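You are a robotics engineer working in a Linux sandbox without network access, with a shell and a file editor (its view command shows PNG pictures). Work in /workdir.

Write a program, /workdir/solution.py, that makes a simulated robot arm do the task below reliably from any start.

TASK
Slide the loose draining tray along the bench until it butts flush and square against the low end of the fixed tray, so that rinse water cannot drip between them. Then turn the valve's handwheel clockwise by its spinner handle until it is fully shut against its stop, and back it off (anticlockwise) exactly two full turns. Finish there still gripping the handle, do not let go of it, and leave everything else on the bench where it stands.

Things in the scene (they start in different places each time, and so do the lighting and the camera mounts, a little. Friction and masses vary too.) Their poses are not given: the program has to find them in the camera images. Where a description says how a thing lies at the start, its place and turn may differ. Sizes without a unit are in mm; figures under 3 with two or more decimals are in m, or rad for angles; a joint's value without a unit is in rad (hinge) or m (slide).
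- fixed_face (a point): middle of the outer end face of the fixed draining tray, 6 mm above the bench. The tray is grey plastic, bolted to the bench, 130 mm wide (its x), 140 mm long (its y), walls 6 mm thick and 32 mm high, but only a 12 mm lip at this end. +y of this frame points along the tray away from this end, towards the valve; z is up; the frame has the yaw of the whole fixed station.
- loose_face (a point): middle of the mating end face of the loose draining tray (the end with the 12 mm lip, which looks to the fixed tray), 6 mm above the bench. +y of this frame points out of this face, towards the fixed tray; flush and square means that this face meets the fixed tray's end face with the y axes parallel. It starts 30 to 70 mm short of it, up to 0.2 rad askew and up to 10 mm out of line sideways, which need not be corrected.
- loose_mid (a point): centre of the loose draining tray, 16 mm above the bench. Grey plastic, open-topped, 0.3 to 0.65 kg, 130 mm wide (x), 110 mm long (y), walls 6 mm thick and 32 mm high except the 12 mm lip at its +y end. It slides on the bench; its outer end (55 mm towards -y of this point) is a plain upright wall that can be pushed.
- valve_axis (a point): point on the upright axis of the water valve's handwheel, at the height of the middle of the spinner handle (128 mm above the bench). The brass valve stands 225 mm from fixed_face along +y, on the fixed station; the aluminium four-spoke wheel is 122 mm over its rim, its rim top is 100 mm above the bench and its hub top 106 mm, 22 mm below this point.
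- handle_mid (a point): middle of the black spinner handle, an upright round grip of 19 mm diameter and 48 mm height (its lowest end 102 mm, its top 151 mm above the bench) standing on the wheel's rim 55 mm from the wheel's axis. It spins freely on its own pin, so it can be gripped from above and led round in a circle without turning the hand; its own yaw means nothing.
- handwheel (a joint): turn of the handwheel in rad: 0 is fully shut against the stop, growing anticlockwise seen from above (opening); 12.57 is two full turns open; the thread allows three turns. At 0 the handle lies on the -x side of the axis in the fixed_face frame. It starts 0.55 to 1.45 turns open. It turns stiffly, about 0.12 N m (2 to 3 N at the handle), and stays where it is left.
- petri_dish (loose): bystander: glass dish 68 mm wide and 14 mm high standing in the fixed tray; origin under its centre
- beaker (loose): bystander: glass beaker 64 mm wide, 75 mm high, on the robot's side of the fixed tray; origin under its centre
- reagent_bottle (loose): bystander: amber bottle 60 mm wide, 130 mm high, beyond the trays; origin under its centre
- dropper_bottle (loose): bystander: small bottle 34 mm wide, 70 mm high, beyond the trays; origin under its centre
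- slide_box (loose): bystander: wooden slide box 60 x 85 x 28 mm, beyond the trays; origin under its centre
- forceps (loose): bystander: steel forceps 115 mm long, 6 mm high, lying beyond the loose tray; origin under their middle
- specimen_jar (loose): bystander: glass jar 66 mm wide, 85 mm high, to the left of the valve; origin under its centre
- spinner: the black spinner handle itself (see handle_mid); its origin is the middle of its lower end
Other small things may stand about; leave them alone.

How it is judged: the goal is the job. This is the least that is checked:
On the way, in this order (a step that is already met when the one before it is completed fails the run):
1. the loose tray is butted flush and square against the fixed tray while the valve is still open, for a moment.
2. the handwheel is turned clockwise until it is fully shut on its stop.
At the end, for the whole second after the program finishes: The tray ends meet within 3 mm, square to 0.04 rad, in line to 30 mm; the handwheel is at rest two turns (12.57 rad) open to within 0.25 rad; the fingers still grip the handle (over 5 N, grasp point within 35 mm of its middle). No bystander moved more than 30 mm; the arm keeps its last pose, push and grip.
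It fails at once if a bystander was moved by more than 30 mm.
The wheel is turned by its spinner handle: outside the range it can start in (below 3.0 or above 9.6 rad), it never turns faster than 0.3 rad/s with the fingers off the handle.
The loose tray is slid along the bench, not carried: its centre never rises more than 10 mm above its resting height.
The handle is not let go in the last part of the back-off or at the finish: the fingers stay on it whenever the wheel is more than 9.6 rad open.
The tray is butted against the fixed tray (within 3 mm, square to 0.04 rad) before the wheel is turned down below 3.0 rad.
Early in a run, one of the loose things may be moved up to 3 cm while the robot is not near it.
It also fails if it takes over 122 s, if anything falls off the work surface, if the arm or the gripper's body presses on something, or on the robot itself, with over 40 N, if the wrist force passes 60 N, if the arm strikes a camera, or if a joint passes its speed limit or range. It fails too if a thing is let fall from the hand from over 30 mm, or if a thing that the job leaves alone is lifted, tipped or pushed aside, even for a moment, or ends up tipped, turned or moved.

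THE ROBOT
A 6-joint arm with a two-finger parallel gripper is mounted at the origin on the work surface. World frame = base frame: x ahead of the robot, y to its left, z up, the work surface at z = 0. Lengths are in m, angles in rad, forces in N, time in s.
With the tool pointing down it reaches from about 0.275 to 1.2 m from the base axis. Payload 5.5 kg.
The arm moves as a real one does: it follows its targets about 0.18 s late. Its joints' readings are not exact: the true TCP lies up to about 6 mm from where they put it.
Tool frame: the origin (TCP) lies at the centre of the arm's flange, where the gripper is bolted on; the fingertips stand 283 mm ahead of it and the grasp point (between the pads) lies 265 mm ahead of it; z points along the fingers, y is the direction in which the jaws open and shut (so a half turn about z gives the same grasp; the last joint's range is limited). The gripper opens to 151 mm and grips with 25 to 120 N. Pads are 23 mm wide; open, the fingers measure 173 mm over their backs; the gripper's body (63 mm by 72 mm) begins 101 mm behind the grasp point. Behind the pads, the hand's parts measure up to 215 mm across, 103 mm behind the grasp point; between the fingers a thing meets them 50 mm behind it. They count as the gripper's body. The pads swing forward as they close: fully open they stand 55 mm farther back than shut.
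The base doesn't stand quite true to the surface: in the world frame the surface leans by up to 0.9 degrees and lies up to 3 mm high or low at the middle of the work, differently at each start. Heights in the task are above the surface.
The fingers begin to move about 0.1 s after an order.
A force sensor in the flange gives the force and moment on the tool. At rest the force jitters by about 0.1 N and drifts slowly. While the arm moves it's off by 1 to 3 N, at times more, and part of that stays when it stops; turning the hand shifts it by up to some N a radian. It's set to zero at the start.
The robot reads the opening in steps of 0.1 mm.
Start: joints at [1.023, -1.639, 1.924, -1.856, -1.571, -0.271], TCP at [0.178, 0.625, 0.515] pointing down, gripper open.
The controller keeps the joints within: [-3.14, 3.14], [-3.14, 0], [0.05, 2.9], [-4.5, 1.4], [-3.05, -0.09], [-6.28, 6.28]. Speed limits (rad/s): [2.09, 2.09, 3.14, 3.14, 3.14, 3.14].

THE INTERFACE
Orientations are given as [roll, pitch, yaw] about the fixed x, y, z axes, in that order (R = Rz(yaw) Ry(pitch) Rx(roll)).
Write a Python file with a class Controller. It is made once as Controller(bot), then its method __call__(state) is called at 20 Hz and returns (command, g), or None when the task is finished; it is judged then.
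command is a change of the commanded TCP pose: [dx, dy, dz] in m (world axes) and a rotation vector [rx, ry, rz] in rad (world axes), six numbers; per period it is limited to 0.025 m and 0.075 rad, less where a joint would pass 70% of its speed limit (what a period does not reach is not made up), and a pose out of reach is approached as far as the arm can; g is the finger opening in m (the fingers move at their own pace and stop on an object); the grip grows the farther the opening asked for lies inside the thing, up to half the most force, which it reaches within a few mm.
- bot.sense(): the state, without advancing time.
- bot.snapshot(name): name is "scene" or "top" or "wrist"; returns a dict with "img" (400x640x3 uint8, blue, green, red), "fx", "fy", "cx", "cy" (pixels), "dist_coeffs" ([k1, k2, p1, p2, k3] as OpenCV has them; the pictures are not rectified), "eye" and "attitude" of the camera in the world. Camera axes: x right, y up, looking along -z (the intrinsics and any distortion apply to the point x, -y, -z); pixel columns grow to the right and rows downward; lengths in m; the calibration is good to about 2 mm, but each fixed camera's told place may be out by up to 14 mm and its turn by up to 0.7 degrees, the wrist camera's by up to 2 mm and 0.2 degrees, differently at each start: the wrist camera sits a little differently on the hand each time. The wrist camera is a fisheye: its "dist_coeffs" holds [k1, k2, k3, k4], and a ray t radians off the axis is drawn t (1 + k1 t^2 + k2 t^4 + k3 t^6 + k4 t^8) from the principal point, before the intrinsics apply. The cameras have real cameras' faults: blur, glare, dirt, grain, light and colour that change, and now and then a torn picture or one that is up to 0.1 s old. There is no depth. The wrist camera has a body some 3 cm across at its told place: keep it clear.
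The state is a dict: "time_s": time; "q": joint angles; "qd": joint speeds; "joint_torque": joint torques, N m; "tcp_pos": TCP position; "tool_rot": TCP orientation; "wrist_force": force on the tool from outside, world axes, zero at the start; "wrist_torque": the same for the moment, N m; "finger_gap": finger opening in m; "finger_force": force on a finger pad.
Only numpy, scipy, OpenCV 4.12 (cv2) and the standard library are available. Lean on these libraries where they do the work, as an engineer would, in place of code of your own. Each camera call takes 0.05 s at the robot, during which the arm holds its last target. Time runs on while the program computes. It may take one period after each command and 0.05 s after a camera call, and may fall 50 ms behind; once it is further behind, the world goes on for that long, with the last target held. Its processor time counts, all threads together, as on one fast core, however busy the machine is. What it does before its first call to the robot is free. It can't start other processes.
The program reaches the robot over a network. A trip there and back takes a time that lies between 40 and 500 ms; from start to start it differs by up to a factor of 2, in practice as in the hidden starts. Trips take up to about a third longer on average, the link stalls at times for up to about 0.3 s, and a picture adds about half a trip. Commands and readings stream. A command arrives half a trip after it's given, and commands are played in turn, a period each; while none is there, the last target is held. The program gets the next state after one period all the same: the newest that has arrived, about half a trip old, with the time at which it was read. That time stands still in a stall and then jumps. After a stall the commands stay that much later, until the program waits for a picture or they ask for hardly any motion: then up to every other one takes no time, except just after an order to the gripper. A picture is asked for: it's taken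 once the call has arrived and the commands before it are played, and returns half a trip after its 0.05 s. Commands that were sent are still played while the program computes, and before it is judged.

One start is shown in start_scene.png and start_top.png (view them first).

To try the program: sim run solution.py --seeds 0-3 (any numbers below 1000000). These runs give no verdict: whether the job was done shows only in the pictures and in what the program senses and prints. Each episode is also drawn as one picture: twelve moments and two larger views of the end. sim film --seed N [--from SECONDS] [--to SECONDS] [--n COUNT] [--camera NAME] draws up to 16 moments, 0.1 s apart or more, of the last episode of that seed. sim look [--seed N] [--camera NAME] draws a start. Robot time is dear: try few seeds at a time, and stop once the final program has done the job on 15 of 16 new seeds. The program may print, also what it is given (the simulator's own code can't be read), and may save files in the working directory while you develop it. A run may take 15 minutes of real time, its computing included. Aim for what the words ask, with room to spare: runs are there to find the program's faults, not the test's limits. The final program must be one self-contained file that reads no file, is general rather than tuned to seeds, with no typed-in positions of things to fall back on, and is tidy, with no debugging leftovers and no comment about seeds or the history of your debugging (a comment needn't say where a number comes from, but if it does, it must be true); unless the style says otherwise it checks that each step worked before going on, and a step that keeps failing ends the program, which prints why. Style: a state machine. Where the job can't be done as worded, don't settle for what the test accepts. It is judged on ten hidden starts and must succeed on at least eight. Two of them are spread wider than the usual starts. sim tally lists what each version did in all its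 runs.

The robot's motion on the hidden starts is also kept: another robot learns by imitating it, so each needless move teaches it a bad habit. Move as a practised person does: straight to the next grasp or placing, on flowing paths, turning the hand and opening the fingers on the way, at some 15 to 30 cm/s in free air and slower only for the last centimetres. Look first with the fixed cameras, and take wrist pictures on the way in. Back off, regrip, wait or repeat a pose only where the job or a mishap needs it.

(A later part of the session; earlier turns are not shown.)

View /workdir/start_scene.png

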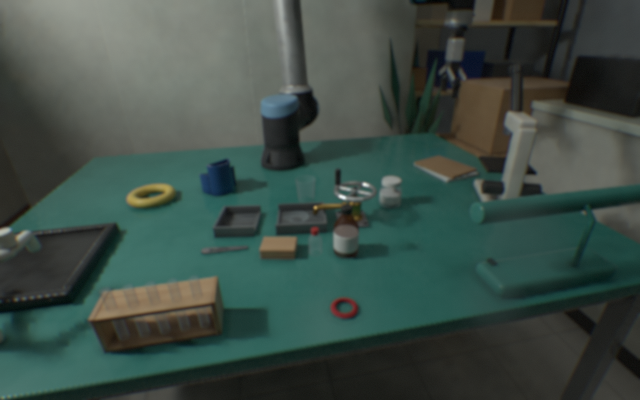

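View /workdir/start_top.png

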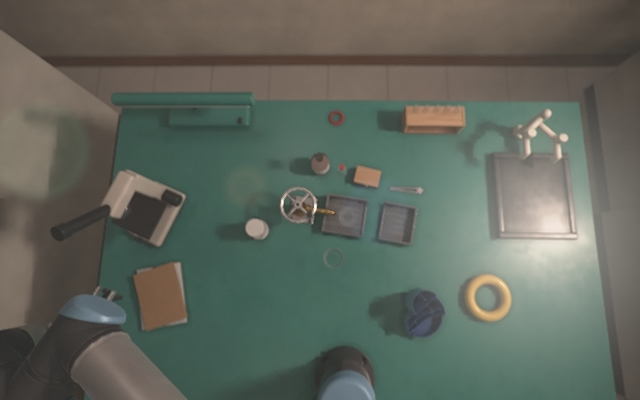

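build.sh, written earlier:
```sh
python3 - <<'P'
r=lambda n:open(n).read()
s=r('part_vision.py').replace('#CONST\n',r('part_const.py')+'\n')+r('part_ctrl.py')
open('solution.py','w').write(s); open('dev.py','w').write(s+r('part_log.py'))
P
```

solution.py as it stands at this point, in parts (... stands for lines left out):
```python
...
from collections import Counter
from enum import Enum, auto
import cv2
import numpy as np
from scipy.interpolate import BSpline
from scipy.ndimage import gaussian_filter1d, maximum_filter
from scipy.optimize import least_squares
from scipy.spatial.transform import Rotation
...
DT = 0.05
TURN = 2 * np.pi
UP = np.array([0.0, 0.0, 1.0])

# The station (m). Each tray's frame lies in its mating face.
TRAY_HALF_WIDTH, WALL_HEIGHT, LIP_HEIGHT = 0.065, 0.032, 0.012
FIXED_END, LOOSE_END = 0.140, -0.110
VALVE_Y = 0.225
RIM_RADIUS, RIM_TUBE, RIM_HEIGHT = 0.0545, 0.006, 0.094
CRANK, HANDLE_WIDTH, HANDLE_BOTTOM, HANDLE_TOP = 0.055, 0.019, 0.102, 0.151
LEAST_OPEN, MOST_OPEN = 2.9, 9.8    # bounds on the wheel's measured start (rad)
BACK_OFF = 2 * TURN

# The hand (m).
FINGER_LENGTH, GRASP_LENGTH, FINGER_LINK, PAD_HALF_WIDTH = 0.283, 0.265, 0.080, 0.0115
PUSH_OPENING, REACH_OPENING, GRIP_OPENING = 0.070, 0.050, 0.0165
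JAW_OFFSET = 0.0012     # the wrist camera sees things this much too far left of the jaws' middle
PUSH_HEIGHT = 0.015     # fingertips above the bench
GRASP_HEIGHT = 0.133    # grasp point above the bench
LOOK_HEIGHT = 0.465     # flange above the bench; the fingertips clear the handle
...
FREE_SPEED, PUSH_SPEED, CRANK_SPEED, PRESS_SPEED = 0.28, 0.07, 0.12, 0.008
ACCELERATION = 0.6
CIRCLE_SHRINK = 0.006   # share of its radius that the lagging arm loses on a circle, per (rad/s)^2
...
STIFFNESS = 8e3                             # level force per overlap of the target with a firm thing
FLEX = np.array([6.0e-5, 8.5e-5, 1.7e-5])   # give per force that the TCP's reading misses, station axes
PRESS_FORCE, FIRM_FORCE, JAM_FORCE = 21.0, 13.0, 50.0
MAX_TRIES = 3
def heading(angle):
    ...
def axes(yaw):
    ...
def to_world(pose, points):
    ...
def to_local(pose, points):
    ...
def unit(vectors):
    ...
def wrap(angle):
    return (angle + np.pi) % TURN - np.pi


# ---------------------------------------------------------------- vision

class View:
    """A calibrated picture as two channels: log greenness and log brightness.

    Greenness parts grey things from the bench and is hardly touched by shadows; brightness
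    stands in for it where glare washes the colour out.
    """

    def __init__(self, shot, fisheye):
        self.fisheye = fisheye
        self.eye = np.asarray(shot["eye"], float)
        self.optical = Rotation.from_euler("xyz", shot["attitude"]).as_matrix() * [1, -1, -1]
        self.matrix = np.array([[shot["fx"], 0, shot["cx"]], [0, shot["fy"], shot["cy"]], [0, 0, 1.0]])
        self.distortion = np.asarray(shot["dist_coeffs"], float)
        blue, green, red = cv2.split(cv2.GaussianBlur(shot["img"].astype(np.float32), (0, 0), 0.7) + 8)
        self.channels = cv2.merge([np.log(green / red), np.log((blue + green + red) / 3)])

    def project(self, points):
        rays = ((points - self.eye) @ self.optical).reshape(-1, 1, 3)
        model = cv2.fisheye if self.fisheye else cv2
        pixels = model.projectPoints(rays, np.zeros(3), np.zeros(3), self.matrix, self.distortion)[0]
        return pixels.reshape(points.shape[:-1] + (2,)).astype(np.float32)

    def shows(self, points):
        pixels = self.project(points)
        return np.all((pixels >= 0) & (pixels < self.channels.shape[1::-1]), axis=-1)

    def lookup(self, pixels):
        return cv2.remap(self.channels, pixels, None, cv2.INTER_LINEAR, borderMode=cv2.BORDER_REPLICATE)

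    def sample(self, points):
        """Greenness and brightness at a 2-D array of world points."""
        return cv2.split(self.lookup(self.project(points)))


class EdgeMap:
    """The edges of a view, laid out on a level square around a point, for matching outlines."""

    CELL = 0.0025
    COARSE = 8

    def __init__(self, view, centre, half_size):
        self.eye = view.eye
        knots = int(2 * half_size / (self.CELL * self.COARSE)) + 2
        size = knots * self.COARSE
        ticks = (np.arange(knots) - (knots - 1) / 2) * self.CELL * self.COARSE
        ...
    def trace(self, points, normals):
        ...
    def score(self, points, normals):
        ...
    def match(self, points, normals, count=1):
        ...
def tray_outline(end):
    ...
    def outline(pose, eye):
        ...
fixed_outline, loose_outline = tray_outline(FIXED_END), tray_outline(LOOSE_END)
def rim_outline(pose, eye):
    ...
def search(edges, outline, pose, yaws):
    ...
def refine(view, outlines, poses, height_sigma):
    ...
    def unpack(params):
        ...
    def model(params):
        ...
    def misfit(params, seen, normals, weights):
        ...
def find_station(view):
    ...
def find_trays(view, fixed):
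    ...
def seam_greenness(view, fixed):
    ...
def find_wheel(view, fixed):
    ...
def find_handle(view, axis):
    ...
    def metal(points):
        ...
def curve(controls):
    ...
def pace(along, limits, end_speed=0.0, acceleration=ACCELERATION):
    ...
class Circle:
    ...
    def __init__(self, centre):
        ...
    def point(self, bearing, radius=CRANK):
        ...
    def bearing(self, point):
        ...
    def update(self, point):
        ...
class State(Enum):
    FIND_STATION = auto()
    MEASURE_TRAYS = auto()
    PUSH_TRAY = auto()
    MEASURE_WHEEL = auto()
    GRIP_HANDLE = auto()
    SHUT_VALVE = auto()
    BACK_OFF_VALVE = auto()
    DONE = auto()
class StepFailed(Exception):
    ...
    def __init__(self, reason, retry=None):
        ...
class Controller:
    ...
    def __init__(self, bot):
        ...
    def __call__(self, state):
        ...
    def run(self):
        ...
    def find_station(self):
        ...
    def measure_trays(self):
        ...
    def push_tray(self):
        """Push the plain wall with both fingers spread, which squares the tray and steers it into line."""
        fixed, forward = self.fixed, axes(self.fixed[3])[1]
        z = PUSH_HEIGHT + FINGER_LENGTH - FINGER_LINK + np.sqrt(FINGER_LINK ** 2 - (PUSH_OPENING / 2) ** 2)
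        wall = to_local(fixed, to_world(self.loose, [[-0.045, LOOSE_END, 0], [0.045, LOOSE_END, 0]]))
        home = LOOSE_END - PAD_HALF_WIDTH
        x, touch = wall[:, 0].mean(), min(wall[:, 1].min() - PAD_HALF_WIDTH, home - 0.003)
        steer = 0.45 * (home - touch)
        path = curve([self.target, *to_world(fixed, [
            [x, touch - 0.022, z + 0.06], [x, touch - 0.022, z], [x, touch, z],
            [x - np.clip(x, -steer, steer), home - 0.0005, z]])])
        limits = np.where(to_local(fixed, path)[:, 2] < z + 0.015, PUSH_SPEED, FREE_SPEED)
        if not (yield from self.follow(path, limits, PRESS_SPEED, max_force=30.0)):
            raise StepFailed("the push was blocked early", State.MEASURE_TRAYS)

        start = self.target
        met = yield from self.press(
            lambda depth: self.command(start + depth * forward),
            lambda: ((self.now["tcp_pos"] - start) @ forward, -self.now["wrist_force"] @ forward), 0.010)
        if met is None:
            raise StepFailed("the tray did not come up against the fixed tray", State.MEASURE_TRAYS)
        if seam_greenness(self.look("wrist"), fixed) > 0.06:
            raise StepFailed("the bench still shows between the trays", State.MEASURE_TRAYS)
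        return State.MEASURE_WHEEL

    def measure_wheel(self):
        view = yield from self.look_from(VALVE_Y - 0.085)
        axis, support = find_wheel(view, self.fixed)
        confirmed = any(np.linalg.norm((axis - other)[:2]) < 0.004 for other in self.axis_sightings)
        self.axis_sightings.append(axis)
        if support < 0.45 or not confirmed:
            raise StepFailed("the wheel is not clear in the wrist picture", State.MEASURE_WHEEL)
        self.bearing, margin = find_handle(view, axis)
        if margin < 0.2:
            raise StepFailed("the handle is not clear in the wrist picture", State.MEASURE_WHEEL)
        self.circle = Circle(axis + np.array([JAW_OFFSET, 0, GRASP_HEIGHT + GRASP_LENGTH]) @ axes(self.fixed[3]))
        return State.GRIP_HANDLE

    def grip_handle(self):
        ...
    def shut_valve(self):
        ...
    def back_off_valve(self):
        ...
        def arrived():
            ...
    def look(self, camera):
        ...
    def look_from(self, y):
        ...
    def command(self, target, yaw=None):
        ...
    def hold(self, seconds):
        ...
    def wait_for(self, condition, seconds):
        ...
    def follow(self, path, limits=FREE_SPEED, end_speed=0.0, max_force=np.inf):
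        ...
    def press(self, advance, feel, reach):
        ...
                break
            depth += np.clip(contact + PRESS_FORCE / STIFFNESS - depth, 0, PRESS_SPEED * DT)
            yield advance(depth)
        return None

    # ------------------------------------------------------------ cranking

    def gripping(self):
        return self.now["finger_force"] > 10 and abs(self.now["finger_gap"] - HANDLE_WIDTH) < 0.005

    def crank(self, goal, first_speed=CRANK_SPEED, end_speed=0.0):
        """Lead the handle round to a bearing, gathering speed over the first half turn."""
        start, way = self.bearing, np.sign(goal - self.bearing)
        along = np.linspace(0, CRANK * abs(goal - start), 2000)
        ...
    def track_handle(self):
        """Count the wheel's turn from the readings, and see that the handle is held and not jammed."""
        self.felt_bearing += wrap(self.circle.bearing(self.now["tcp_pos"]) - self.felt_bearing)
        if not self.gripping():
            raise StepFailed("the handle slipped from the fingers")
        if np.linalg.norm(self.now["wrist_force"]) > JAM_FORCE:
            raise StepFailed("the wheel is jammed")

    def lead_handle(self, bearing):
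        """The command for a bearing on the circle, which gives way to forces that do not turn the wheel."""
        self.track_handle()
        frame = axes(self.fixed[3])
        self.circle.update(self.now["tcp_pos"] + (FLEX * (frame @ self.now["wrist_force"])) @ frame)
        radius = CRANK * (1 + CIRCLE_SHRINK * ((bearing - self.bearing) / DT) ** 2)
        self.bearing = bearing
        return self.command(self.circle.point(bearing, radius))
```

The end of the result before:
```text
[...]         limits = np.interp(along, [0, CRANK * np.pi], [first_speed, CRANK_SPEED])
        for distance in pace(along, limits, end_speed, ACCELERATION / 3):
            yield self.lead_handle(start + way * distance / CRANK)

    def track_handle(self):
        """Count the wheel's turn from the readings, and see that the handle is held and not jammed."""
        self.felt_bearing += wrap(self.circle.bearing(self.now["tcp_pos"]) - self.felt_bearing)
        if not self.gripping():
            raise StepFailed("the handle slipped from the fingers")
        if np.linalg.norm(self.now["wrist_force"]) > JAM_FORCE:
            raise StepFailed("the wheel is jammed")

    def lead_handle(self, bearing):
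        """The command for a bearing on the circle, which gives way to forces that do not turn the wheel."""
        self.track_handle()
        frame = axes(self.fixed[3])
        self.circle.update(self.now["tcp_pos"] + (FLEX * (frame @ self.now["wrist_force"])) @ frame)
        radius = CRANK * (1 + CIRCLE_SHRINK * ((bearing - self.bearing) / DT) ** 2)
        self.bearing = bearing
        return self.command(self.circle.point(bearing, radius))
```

```bash
cd /workdir; python3 - <<'E'
def rep(a,b):
    global s
    assert a in s,a
    s=s.replace(a,b)
s=open('part_vision.py').read()
rep("HANDLE_BOTTOM, HANDLE_TOP = 0.055, 0.019, 0.102, 0.151","HANDLE_TOP = 0.055, 0.019, 0.151")
rep("    CELL = 0.0025\n    COARSE = 8\n","    CELL = 0.0025\n    COARSE = 8      # cells between projected points; the rest are interpolated\n")
open('part_vision.py','w').write(s)
s=open('part_ctrl.py').read()
rep("fixed) > 0.06:","fixed) > 0.04:")
rep("margin < 0.2:","margin < 0.3:")
rep('''    def gripping(self):
        return self.now["finger_force"] > 10 and abs(self.now["finger_gap"] - HANDLE_WIDTH) < 0.005''','''    def gripping(self, least_force=18.0):
        return self.now["finger_force"] > least_force and -0.005 < self.now["finger_gap"] - HANDLE_WIDTH < 0.001''')
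rep("if not self.gripping():","if not self.gripping(least_force=5.0):")
rep("The command for a bearing on the circle, which gives way to forces that do not turn the wheel.","Refine the circle from where the handle is felt to be, and give the command for a bearing on it.")
open('part_ctrl.py','w').write(s)
E
sh build.sh; sim run solution.py --seeds 100-107
cat > ends.py <<'E'
import cv2,numpy as np,glob,sys
T=[]
for s in range(int(sys.argv[1]),int(sys.argv[2])+1):
    im=cv2.imread(sorted(glob.glob(f'pics/film_*_{s}.png'))[-1])
    t=np.hstack([im[800:1040,220:440],im[790:1030,760:1080]]); t=cv2.resize(t,None,fx=1.75,fy=1.75,interpolation=cv2.INTER_CUBIC); cv2.putText(t,str(s),(5,25),0,.8,(0,255,255),2); T.append(t)
cv2.imwrite('m.png',np.vstack([np.hstack(T[i:i+2]) for i in range(0,len(T),2)]))
E
python3 ends.py 100 107
```

View /workdir/m.png

```text
seed 100: ran (25.42 s, 0.11 s of it while the program computed)
  peaks (forces smoothed over 0.04 s; joint_speed as a share of its limit): {'wrist_N': 25.14, 'joint_speed': 0.35}
  printed:
    Done: trays flush, valve shut and backed off 1.997 turns
seed 101: ran (28.48 s, 0.12 s of it while the program computed)
  peaks (forces smoothed over 0.04 s; joint_speed as a share of its limit): {'wrist_N': 19.37, 'joint_speed': 0.33}
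  printed:
    Done: trays flush, valve shut and backed off 1.998 turns
seed 102: ran (27.94 s, 0.11 s of it while the program computed)
  peaks (forces smoothed over 0.04 s; joint_speed as a share of its limit): {'wrist_N': 21.7, 'joint_speed': 0.32}
  printed:
    Done: trays flush, valve shut and backed off 1.998 turns
seed 103: ran (28.26 s, 0.13 s of it while the program computed)
  peaks (forces smoothed over 0.04 s; joint_speed as a share of its limit): {'wrist_N': 20.45, 'joint_speed': 0.3}
  printed:
    Done: trays flush, valve shut and backed off 1.997 turns
seed 104: ran (26.98 s, 0.12 s of it while the program computed)
  peaks (forces smoothed over 0.04 s; joint_speed as a share of its limit): {'wrist_N': 21.56, 'joint_speed': 0.42}
  printed:
    Done: trays flush, valve shut and backed off 1.998 turns
seed 105: ran (28.07 s, 0.11 s of it while the program computed)
  peaks (forces smoothed over 0.04 s; joint_speed as a share of its limit): {'wrist_N': 22.1, 'joint_speed': 0.33}
  printed:
    Done: trays flush, valve shut and backed off 1.998 turns
seed 106: ran (28.79 s, 0.13 s of it while the program computed)
  peaks (forces smoothed over 0.04 s; joint_speed as a share of its limit): {'wrist_N': 20.08, 'joint_speed': 0.35}
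  printed:
    Done: trays flush, valve shut and backed off 1.998 turns
seed 107: ran (28.61 s, 0.12 s of it while the program computed)
  peaks (forces smoothed over 0.04 s; joint_speed as a share of its limit): {'wrist_N': 22.02, 'joint_speed': 0.35}
  printed:
    Done: trays flush, valve shut and backed off 1.998 turns
seed 100 drawn, picture: /workdir/pics/film_22_100.png
seed 101 drawn, picture: /workdir/pics/film_22_101.png
seed 102 drawn, picture: /workdir/pics/film_22_102.png
seed 103 drawn, picture: /workdir/pics/film_22_103.png
seed 104 drawn, picture: /workdir/pics/film_22_104.png
seed 105 drawn, picture: /workdir/pics/film_22_105.png
seed 106 drawn, picture: /workdir/pics/film_22_106.png
seed 107 drawn, picture: /workdir/pics/film_22_107.png
8 run
```

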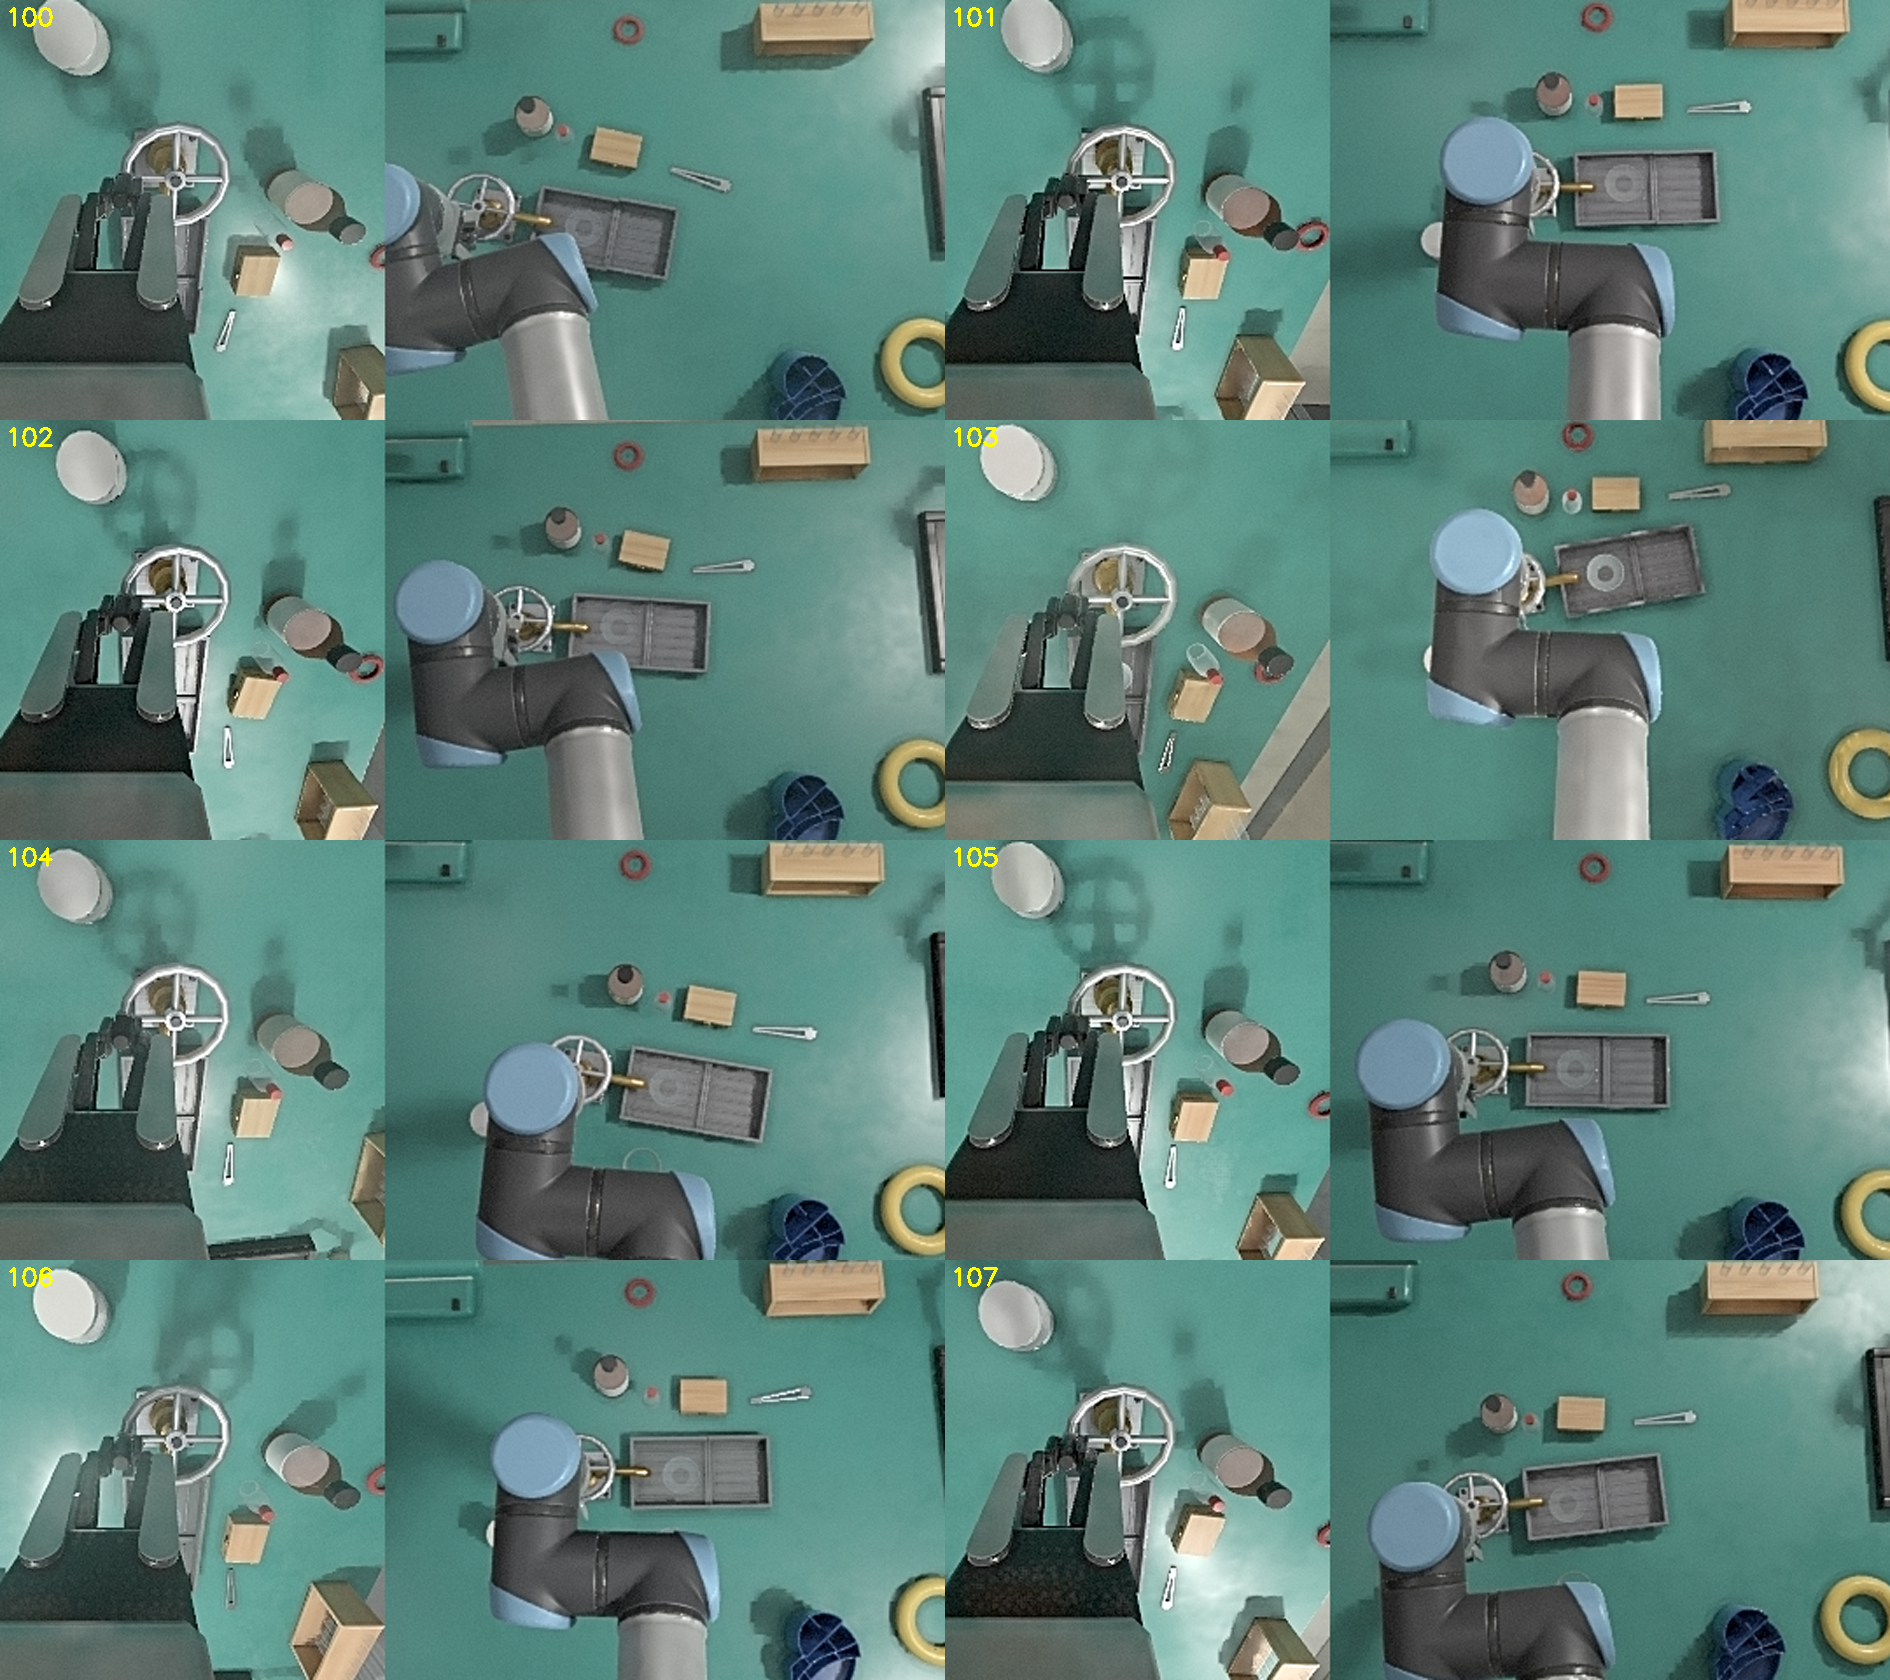

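```bash
cd /workdir; sim run solution.py --seeds 108-115 | grep -v drawn; python3 ends.py 108 115; f=$(sim film --seed 104 --from 4 --to 13 --n 12 --camera wrist | grep -o '/workdir.*png'); cp $f m2.png; sim tally
```

View /workdir/m.png

View /workdir/m2.png

```text
seed 108: ran (29.8 s, 0.13 s of it while the program computed)
  peaks (forces smoothed over 0.04 s; joint_speed as a share of its limit): {'wrist_N': 20.39, 'joint_speed': 0.38}
  printed:
    Done: trays flush, valve shut and backed off 1.998 turns
seed 109: ran (26.64 s, 0.14 s of it while the program computed)
  peaks (forces smoothed over 0.04 s; joint_speed as a share of its limit): {'wrist_N': 28.4, 'joint_speed': 0.37}
  printed:
    Done: trays flush, valve shut and backed off 1.998 turns
seed 110: ran (28.78 s, 0.14 s of it while the program computed)
  peaks (forces smoothed over 0.04 s; joint_speed as a share of its limit): {'wrist_N': 22.43, 'joint_speed': 0.34}
  printed:
    Done: trays flush, valve shut and backed off 1.998 turns
seed 111: ran (27.82 s, 0.12 s of it while the program computed)
  peaks (forces smoothed over 0.04 s; joint_speed as a share of its limit): {'wrist_N': 20.55, 'joint_speed': 0.33}
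  printed:
    Done: trays flush, valve shut and backed off 1.997 turns
seed 112: ran (28.05 s, 0.05 s of it while the program computed)
  peaks (forces smoothed over 0.04 s; joint_speed as a share of its limit): {'wrist_N': 21.95, 'joint_speed': 0.32}
  printed:
    Done: trays flush, valve shut and backed off 1.996 turns
seed 113: ran (28.52 s, 0.13 s of it while the program computed)
  peaks (forces smoothed over 0.04 s; joint_speed as a share of its limit): {'wrist_N': 22.72, 'joint_speed': 0.38}
  printed:
    Done: trays flush, valve shut and backed off 1.998 turns
seed 114: ran (27.1 s, 0.13 s of it while the program computed)
  peaks (forces smoothed over 0.04 s; joint_speed as a share of its limit): {'wrist_N': 23.97, 'joint_speed': 0.41}
  printed:
    Done: trays flush, valve shut and backed off 1.998 turns
seed 115: ran (29.12 s, 0.12 s of it while the program computed)
  peaks (forces smoothed over 0.04 s; joint_speed as a share of its limit): {'wrist_N': 19.64, 'joint_speed': 0.31}
  printed:
    Done: trays flush, valve shut and backed off 1.998 turns
8 run
version 1, probe.py: 2 runs, on seeds 0-1; peak wrist force 2 N, highest fall 0 mm, largest shift of a thing to be left alone 0 mm
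version 2, dev.py: 2 runs, on seeds 2-3; peak wrist force 30 N, highest fall 0 mm, largest shift of a thing to be left alone 0 mm
version 3, dev.py: 4 runs, on seeds 4-7; peak wrist force 43 N, highest fall 0 mm, largest shift of a thing to be left alone 0 mm
version 4, dev.py: 4 runs, on seeds 6-9; peak wrist force 23 N, highest fall 0 mm, largest shift of a thing to be left alone 0 mm
version 5, fault.py: 1 runs, on seeds 5; peak wrist force 19 N, highest fall 0 mm, largest shift of a thing to be left alone 0 mm
version 6, fault.py: 1 runs, on seeds 5; peak wrist force 20 N, highest fall 0 mm, largest shift of a thing to be left alone 0 mm
version 7, solution.py as it stands: 16 runs, on seeds 100-115; peak wrist force 28 N, highest fall 0 mm, largest shift of a thing to be left alone 0 mm
```

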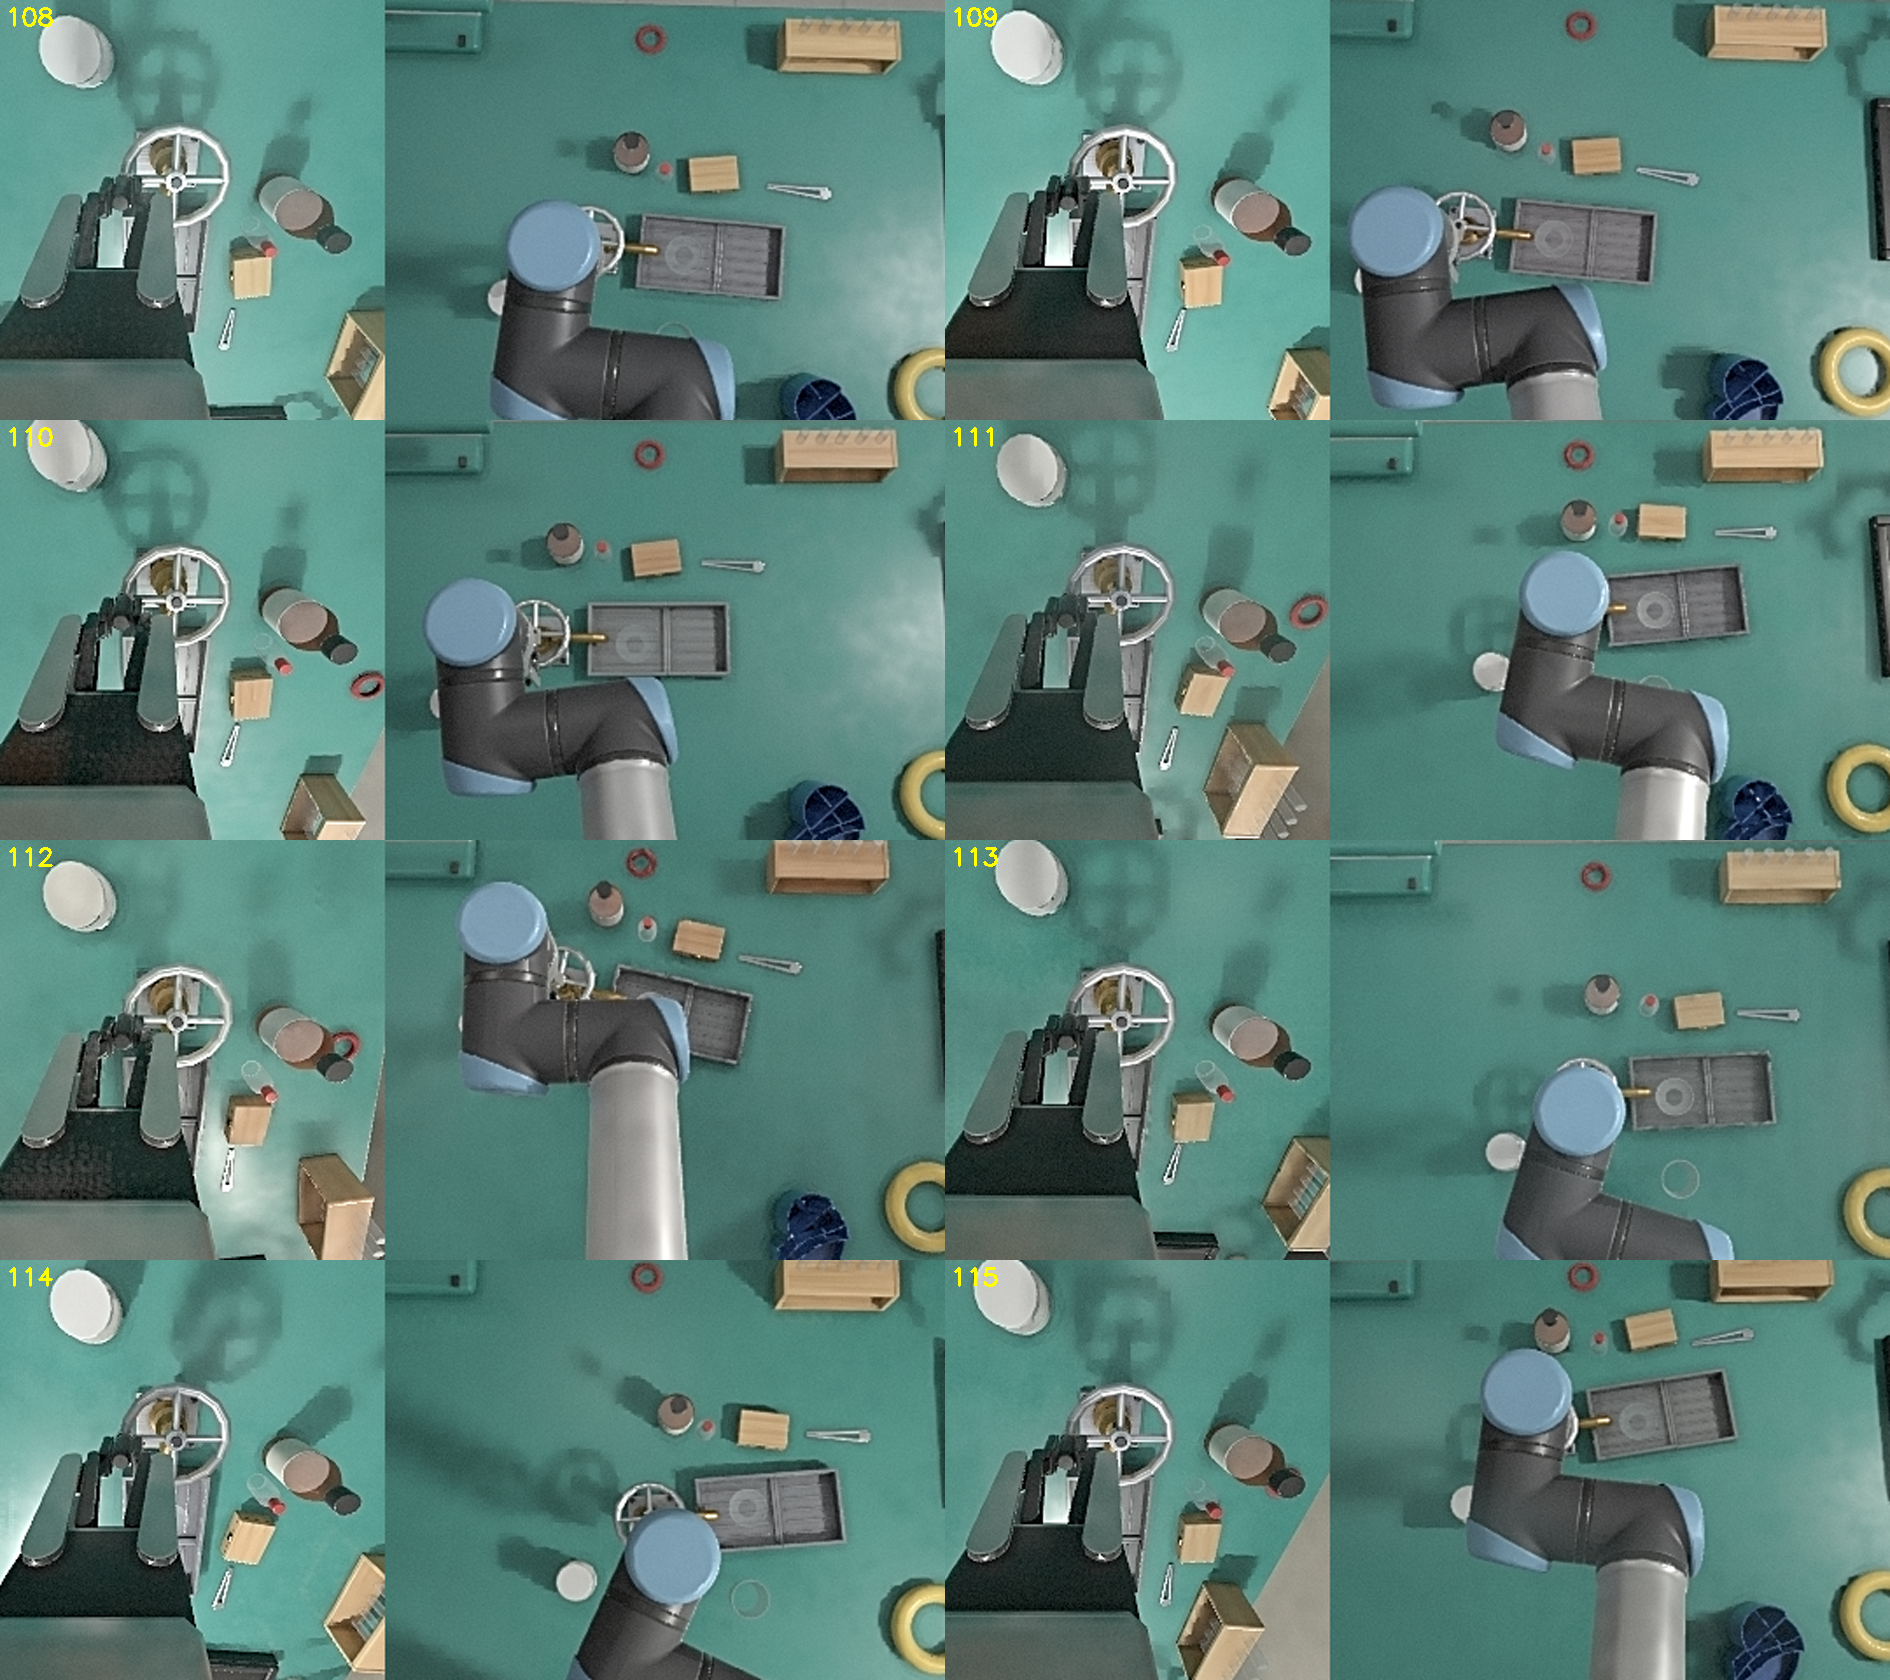

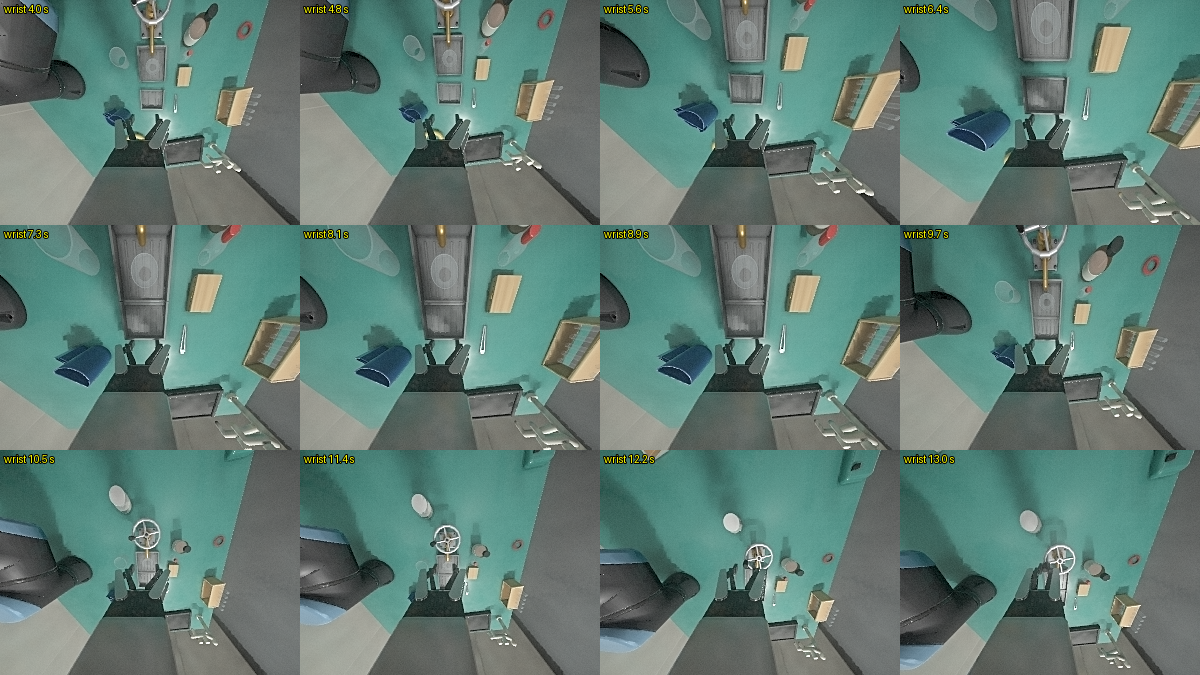

